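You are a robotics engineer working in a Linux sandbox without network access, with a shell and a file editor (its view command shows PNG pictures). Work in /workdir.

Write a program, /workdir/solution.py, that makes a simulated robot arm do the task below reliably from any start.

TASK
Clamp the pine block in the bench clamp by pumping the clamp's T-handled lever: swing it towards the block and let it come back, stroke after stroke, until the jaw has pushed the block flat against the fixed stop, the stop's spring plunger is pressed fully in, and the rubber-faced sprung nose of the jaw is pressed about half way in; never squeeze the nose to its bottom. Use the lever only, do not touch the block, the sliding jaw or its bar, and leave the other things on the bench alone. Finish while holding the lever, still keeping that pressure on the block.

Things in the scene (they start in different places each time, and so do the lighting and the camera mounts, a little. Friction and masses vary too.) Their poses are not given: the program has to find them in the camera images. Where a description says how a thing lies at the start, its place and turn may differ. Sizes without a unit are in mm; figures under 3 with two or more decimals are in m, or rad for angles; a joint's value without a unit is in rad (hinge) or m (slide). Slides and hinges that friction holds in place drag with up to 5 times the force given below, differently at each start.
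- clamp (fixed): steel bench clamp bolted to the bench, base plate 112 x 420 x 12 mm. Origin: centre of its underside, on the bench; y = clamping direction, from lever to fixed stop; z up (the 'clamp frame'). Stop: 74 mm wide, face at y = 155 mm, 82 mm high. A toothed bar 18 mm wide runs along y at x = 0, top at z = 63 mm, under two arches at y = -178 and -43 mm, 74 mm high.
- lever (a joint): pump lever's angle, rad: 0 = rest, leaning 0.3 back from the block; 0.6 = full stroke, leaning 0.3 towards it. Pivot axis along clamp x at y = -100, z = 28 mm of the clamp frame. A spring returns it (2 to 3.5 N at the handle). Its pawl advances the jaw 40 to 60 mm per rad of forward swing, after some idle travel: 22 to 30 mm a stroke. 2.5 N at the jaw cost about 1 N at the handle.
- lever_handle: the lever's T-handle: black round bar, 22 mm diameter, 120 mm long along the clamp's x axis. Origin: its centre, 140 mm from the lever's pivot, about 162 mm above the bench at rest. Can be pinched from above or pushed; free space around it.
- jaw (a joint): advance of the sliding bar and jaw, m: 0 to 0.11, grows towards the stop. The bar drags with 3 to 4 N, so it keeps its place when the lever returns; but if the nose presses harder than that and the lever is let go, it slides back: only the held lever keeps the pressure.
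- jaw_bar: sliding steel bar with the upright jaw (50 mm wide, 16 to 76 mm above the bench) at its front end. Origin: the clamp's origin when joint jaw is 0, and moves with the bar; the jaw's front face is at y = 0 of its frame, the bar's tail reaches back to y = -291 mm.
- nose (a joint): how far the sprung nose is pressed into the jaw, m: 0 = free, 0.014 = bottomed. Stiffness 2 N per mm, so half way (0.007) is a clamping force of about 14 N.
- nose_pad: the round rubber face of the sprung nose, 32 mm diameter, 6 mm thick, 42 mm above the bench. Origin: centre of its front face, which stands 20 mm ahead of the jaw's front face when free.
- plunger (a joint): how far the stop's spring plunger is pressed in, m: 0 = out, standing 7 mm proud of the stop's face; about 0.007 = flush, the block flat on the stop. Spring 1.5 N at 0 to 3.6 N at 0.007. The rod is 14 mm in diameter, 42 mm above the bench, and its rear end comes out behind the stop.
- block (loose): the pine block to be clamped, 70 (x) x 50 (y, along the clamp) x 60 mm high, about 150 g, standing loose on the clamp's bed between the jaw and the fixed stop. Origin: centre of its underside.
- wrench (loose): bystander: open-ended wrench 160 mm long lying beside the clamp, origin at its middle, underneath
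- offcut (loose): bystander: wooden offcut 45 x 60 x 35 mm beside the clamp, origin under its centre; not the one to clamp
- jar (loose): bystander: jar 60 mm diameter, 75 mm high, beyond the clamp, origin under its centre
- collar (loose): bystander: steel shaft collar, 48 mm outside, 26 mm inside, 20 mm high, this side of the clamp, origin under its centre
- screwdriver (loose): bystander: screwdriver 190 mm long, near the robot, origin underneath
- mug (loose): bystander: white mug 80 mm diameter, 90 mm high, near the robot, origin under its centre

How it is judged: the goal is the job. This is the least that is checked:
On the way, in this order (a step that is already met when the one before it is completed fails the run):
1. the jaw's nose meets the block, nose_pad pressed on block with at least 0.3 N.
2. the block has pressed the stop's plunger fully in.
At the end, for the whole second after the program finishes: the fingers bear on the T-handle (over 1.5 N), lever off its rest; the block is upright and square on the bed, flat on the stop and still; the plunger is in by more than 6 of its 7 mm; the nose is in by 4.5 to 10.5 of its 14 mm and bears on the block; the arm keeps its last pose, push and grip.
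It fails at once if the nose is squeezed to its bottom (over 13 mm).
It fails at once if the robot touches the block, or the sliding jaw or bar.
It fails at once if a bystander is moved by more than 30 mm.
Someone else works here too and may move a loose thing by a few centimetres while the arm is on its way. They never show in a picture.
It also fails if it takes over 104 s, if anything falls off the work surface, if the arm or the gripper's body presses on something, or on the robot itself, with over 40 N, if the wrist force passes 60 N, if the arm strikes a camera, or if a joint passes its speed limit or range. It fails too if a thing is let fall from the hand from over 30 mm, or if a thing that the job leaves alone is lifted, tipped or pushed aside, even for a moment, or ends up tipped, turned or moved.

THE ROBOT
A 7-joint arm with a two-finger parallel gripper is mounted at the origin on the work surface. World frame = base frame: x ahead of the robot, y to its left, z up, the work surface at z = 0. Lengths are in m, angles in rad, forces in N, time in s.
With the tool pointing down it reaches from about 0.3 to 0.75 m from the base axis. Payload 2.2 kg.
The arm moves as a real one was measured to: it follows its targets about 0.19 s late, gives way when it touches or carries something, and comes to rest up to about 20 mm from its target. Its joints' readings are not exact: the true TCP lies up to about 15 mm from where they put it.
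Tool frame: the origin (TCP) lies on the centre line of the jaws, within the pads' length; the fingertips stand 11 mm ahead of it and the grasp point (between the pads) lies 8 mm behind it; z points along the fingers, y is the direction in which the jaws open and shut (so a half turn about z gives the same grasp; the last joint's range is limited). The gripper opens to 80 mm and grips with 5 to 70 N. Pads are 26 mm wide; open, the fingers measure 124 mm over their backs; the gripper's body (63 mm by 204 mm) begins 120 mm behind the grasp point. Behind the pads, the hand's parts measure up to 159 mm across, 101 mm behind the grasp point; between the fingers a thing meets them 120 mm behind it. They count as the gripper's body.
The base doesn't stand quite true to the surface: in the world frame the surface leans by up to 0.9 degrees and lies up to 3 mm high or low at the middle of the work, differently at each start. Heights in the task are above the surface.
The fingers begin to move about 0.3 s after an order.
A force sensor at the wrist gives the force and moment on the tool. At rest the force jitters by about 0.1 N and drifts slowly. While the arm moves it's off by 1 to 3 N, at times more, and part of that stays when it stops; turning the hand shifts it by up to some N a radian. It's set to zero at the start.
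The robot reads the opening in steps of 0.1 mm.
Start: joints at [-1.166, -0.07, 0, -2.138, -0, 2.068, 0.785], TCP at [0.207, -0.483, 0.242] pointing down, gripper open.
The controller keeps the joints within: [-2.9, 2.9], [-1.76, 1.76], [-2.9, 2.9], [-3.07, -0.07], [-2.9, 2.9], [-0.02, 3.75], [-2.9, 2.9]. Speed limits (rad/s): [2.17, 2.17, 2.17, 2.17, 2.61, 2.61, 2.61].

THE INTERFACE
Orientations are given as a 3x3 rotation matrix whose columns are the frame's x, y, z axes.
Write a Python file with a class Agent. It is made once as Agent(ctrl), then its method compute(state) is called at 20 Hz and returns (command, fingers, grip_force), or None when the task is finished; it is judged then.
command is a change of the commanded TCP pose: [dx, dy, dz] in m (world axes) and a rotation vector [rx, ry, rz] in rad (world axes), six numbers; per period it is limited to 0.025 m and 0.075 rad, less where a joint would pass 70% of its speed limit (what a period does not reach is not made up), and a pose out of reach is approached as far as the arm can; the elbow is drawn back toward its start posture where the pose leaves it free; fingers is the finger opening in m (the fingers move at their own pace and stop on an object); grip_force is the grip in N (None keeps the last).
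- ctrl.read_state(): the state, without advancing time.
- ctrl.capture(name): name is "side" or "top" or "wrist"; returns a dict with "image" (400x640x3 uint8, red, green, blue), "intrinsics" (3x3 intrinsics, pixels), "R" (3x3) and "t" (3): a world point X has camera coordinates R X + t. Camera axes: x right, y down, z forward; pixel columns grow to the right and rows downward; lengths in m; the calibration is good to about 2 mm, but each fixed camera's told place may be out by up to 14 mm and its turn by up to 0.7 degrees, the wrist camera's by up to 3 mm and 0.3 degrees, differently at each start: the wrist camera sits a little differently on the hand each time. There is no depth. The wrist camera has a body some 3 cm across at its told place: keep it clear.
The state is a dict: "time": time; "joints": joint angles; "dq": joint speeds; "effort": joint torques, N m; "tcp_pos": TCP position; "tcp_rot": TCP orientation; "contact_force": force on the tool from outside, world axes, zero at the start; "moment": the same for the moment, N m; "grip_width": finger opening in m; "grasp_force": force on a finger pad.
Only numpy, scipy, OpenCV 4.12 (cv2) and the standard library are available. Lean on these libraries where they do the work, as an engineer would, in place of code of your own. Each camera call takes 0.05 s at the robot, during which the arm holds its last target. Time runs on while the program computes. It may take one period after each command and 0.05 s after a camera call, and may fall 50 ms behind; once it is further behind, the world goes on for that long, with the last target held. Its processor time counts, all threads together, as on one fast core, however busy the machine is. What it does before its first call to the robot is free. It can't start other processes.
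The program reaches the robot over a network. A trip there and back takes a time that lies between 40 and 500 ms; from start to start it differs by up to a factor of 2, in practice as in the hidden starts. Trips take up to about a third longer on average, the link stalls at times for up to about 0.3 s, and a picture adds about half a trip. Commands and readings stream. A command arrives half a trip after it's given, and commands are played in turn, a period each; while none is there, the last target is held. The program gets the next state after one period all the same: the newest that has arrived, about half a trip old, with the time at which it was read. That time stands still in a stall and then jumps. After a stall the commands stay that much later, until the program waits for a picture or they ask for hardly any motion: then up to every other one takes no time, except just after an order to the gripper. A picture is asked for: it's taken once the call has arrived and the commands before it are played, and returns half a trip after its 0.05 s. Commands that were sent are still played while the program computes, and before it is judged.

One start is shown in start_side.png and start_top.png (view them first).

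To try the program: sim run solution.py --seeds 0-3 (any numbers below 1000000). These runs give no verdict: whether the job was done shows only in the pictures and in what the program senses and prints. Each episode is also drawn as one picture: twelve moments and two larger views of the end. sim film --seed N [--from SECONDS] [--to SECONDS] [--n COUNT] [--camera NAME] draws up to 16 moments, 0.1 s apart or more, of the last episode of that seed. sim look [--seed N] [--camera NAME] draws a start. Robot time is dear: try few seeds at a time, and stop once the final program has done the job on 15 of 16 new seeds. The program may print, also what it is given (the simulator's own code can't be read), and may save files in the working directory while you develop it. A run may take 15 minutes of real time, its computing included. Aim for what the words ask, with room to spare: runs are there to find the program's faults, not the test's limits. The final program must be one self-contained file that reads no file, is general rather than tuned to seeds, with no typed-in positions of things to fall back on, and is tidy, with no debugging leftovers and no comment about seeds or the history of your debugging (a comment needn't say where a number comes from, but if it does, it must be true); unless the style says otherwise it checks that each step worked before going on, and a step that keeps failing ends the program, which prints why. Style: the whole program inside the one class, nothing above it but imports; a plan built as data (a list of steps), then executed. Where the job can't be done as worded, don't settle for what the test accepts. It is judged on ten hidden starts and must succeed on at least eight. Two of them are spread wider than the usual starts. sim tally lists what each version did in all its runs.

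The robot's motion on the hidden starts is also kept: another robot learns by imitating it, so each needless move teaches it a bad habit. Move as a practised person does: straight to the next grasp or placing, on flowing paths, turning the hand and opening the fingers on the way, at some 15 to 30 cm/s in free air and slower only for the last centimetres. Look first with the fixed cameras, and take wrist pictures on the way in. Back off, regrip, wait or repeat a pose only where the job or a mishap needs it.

View /workdir/start_side.png

View /workdir/start_top.png

```bash
cd /workdir; ls -la; sim --help; nproc; python -V
```

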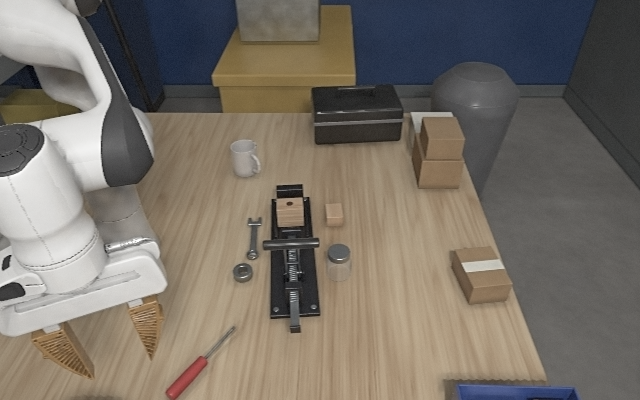

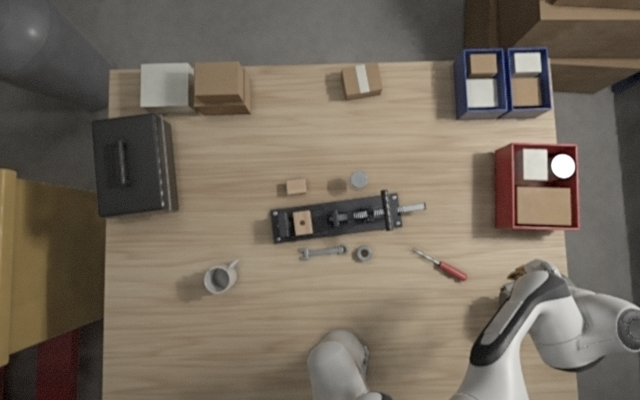

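```text
total 648
drwxr-xr-x  3 agent agent   4096 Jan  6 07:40 .
drwxr-xr-x 23 root  root    4096 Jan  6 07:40 ..
drwxr-xr-x  2 agent agent   4096 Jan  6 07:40 pics
-rw-r--r--  1 agent agent 328762 Jan  1  1970 start_side.png
-rw-r--r--  1 agent agent 316971 Jan  1  1970 start_top.png
usage: sim [-h] {run,look,film,tally} ...

positional arguments:
  {run,look,film,tally}

options:
  -h, --help            show this help message and exit
4
Python 3.13.15
```

```bash
cd /workdir; sim run --help; sim look --help; sim film --help; sim tally; ls pics; python -c "import cv2,scipy,numpy;print(cv2.__version__,scipy.__version__,numpy.__version__)"; pip list 2>/dev/null
```

```bash
cd /workdir; python -c "
import cv2
a=cv2.imread('start_side.png')[165:345,210:380];b=cv2.imread('start_top.png')[160:280,255:440]
cv2.imwrite('/tmp/a.png',cv2.resize(a,None,fx=5,fy=5,interpolation=cv2.INTER_CUBIC));cv2.imwrite('/tmp/b.png',cv2.resize(b,None,fx=6,fy=6,interpolation=cv2.INTER_CUBIC))"
```

View /tmp/a.png

View /tmp/b.png

```text
usage: sim run [-h] [--seeds SEEDS] [--film] program

positional arguments:
  program

options:
  -h, --help     show this help message and exit
  --seeds SEEDS
  --film
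usage: sim look [-h] [--seed SEED] [--camera CAMERA]

options:
  -h, --help       show this help message and exit
  --seed SEED
  --camera CAMERA
usage: sim film [-h] [--seed SEED] [--from START] [--to STOP] [--n N]
                [--camera CAMERA]

options:
  -h, --help       show this help message and exit
  --seed SEED
  --from START
  --to STOP
  --n N
  --camera CAMERA
no runs yet
4.12.0 1.16.1 2.3.5
```

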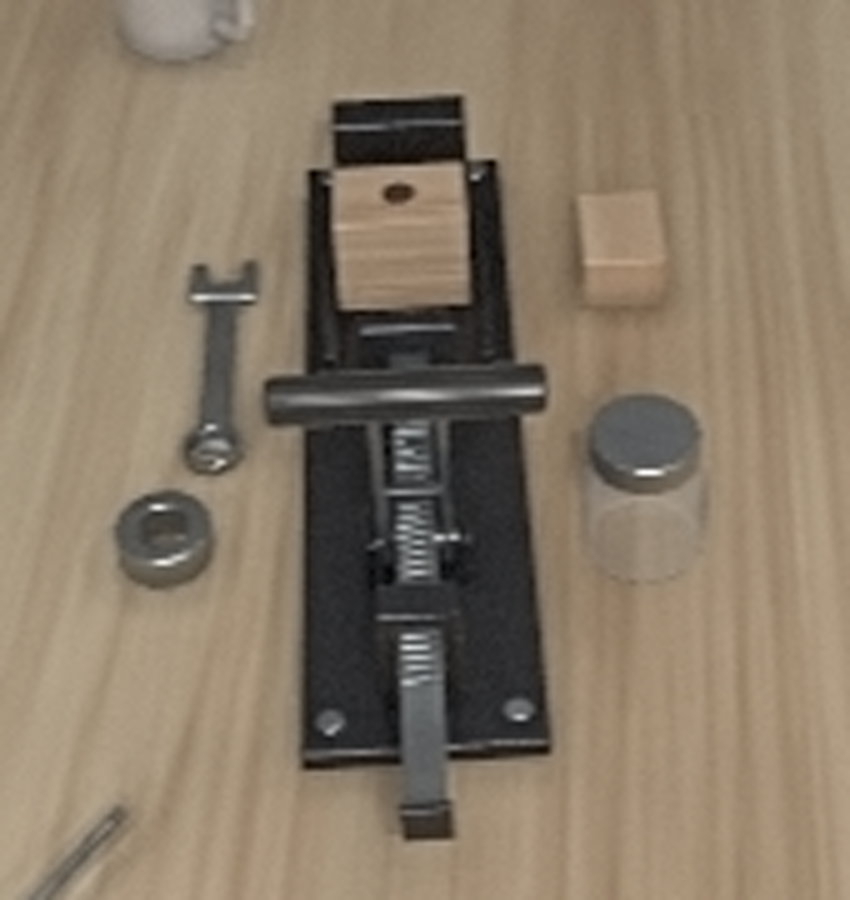

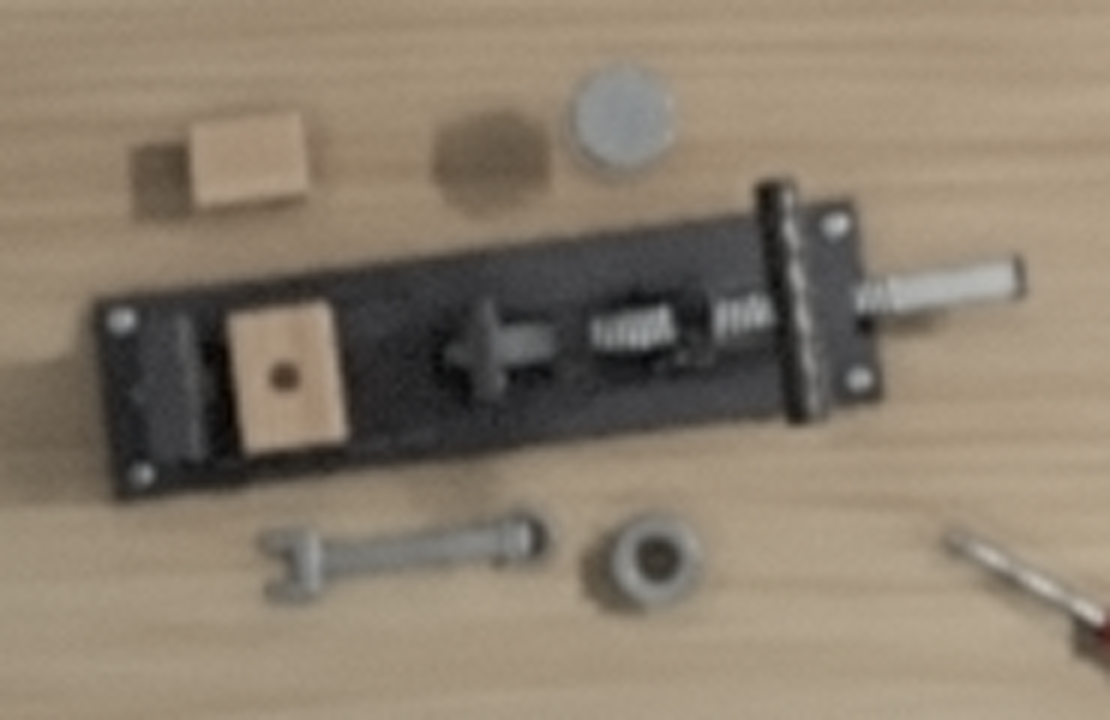

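```bash
cd /workdir; for s in 0 1 2 3 4 5; do sim look --seed $s --camera top; done; sim look --seed 0 --camera wrist; sim look --seed 1; ls pics
```

```text
picture: /workdir/pics/look_1.png
picture: /workdir/pics/look_2.png
picture: /workdir/pics/look_3.png
picture: /workdir/pics/look_4.png
picture: /workdir/pics/look_5.png
picture: /workdir/pics/look_6.png
picture: /workdir/pics/look_7.png
picture: /workdir/pics/look_8.png
look_1.png
look_2.png
look_3.png
look_4.png
look_5.png
look_6.png
look_7.png
look_8.png
```

```bash
cd /workdir; python -c "
import cv2,numpy as np
I=[cv2.imread(f'pics/look_{i}.png') for i in range(1,9)]
print([i.shape for i in I])
I=[cv2.resize(i,(640,400)) for i in I]
cv2.imwrite('/tmp/a.png',np.vstack([np.hstack(I[i:i+2]) for i in range(0,8,2)]))"
```

View /tmp/a.png

```text
[(400, 640, 3), (400, 640, 3), (400, 640, 3), (400, 640, 3), (400, 640, 3), (400, 640, 3), (400, 640, 3), (400, 640, 3)]
```

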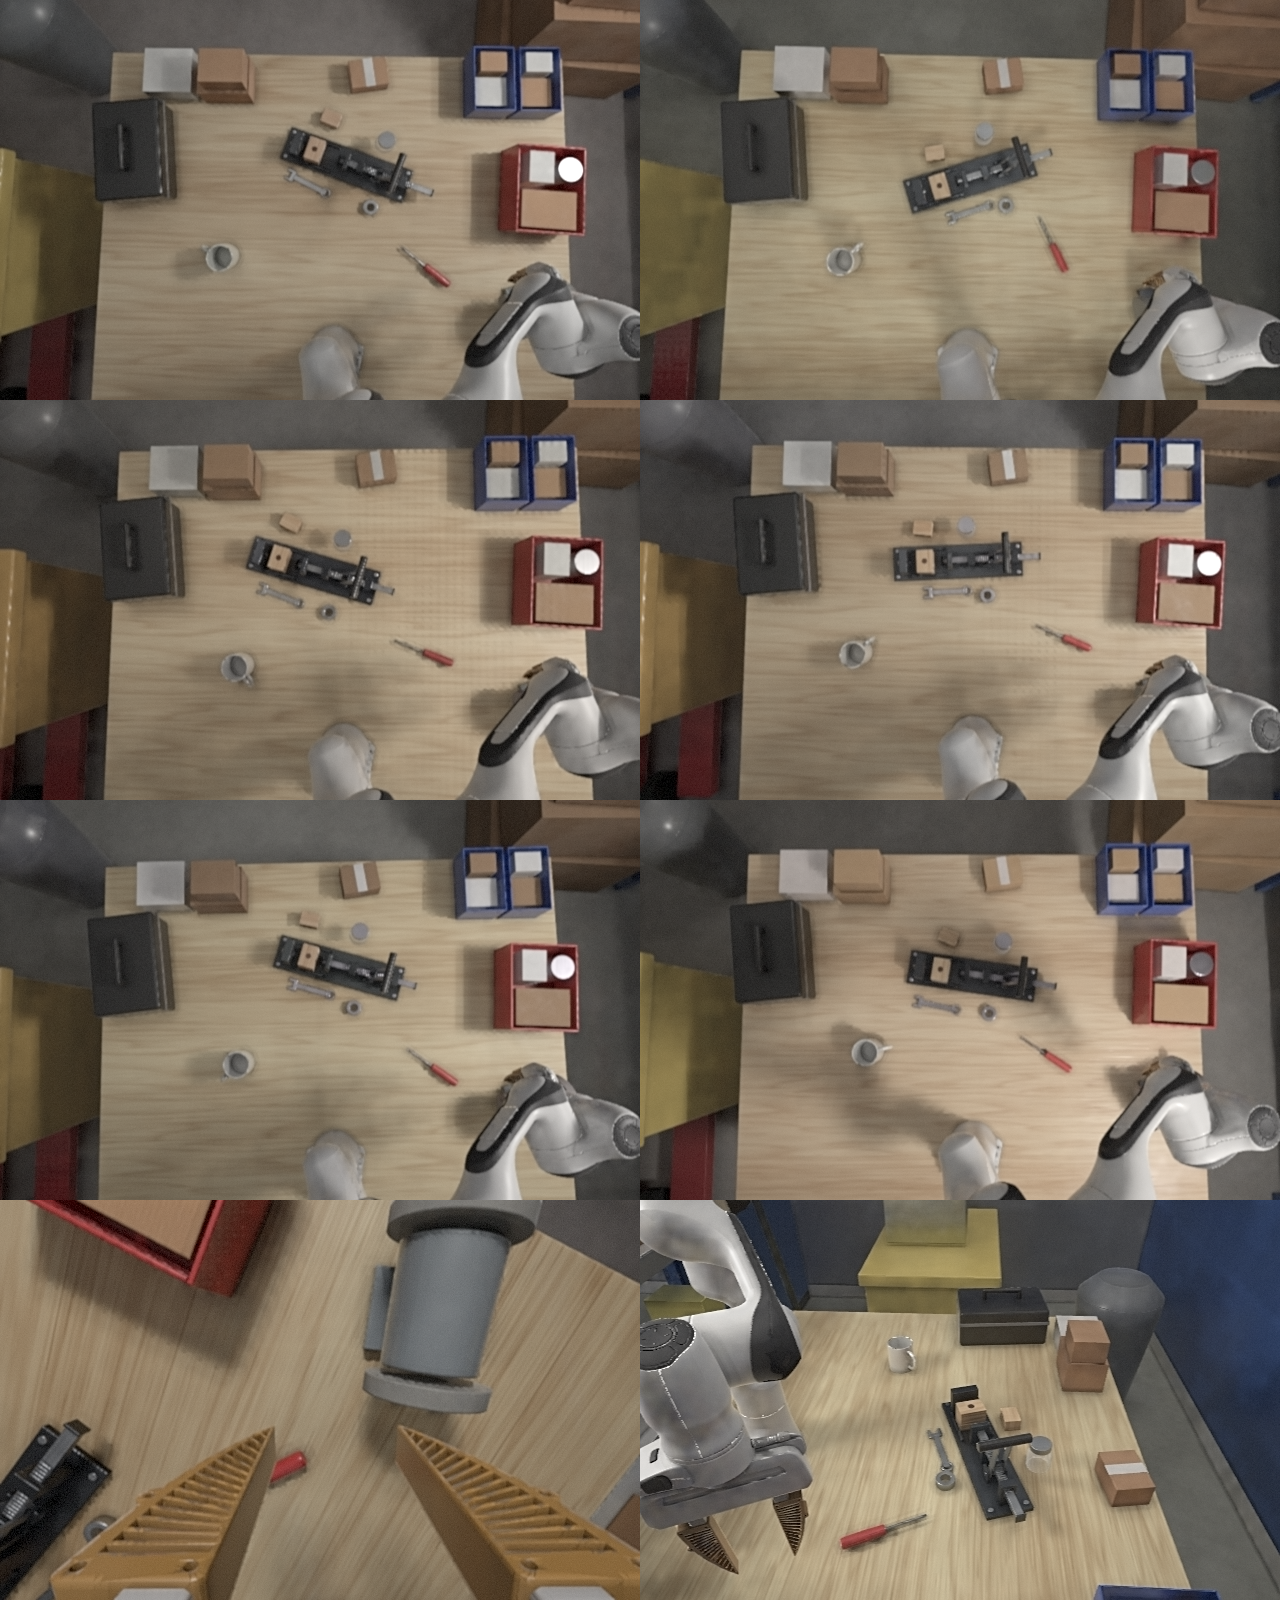

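```bash
mkdir -p /workdir/dev; cd /workdir; cat > dev/probe0.py <<'E'
import numpy as np, pickle, time
class Agent:
    def __init__(s,ctrl):
        s.c=ctrl
    def compute(s,st):
        d={'st':st}
        for n in ('top','side','wrist'):
            d[n]=s.c.capture(n); print(n,s.c.read_state()['time'])
        pickle.dump(d,open('/workdir/dev/p0_%d.pkl'%(time.time()*1000),'wb'))
        np.set_printoptions(precision=4,suppress=True)
        print(st)
        for n in ('top','side','wrist'):
            print(n,d[n].keys(),d[n]['intrinsics'],d[n]['R'],-d[n]['R'].T@d[n]['t'])
        return None
E
sim run dev/probe0.py --seeds 0-1; ls dev pics
```

```text
seed 0: ran (2.91 s)
  peaks (forces smoothed over 0.04 s; joint_speed as a share of its limit): {'wrist_N': 0.09, 'joint_speed': 0.0}
  printed:
    top 0.3667
    side 0.9
    wrist 1.4
    {'time': 0.0, 'joints': array([-1.166 , -0.0638,  0.    , -2.1372, -0.    ,  2.068 ,  0.785 ]), 'dq': array([-0.0019, -0.0006, -0.0015, -0.0003,  0.0006,  0.0037,  0.0004]), 'effort': array([ -0.0898, -28.5589,  -0.1592,  23.1634,   0.5663,   2.5382,
            -0.0689]), 'tcp_pos': array([ 0.2067, -0.4824,  0.2392]), 'tcp_rot': array([[ 0.3938, -0.9192, -0.0021],
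           [-0.9192, -0.3938,  0.005 ],
           [-0.0054,  0.    , -1.    ]]), 'contact_force': array([0., 0., 0.]), 'moment': array([-0.0025, -0.0016, -0.0038]), 'grasp_force': 0.0, 'grip_width': 0.080442}
    top dict_keys(['image', 'intrinsics', 'R', 't']) [[392.348    0.     324.5732]
     [  0.     392.348  193.9899]
     [  0.       0.       1.    ]] [[ 0.0054 -0.9999 -0.0098]
     [-0.997  -0.0046 -0.0777]
     [ 0.0776  0.0101 -0.9969]] [0.3893 0.0205 1.2737]
    side dict_keys(['image', 'intrinsics', 'R', 't']) [[465.3674   0.     311.0332]
     [  0.     465.3674 201.4656]
     [  0.       0.       1.    ]] [[ 0.9996  0.021  -0.0174]
     [-0.0006 -0.6214 -0.7835]
     [-0.0273  0.7832 -0.6211]] [ 0.5038 -0.8738  0.834 ]
    wrist dict_keys(['image', 'intrinsics', 'R', 't']) [[296.9236   0.     320.4854]
     [  0.     296.9236 203.2622]
     [  0.       0.       1.    ]] [[-0.9196 -0.3928 -0.0004]
     [-0.3805  0.8907  0.2489]
     [-0.0974  0.2291 -0.9685]] [ 0.2446 -0.5448  0.413 ]
seed 1: ran (2.95 s)
  peaks (forces smoothed over 0.04 s; joint_speed as a share of its limit): {'wrist_N': 0.06, 'joint_speed': 0.0}
  printed:
    top 0.4
    side 0.875
    wrist 1.3917
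    {'time': 0.0, 'joints': array([-1.166 , -0.0638,  0.    , -2.1372, -0.    ,  2.068 ,  0.785 ]), 'dq': array([-0.0015, -0.0005,  0.0024,  0.0009,  0.001 ,  0.0011,  0.0011]), 'effort': array([  0.3303, -28.647 ,   0.2835,  23.1428,   0.579 ,   2.531 ,
            -0.07  ]), 'tcp_pos': array([ 0.2067, -0.4824,  0.2392]), 'tcp_rot': array([[ 0.3938, -0.9192, -0.0021],
           [-0.9192, -0.3938,  0.005 ],
           [-0.0054,  0.    , -1.    ]]), 'contact_force': array([0., 0., 0.]), 'moment': array([ 0.0037, -0.0086,  0.0025]), 'grasp_force': 0.0, 'grip_width': 0.080442}
    top dict_keys(['image', 'intrinsics', 'R', 't']) [[392.348    0.     324.5732]
     [  0.     392.348  193.9899]
     [  0.       0.       1.    ]] [[ 0.0149 -0.9997  0.0206]
     [-0.9975 -0.0163 -0.0689]
     [ 0.0692 -0.0195 -0.9974]] [0.3939 0.0558 1.2476]
    side dict_keys(['image', 'intrinsics', 'R', 't']) [[465.3674   0.     311.0332]
     [  0.     465.3674 201.4656]
     [  0.       0.       1.    ]] [[ 0.9982  0.0565 -0.0219]
     [ 0.0178 -0.6191 -0.7851]
     [-0.0579  0.7833 -0.619 ]] [ 0.5306 -0.8695  0.8357]
    wrist dict_keys(['image', 'intrinsics', 'R', 't']) [[296.9236   0.     320.4854]
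     [  0.     296.9236 203.2622]
     [  0.       0.       1.    ]] [[-0.9196 -0.3928 -0.0004]
     [-0.3805  0.8907  0.2489]
     [-0.0974  0.2291 -0.9685]] [ 0.2446 -0.5448  0.413 ]
2 run
dev:
p0_1799221351155.pkl
p0_1799221351234.pkl
probe0.py

pics:
look_1.png
look_2.png
look_3.png
look_4.png
look_5.png
look_6.png
look_7.png
look_8.png
```

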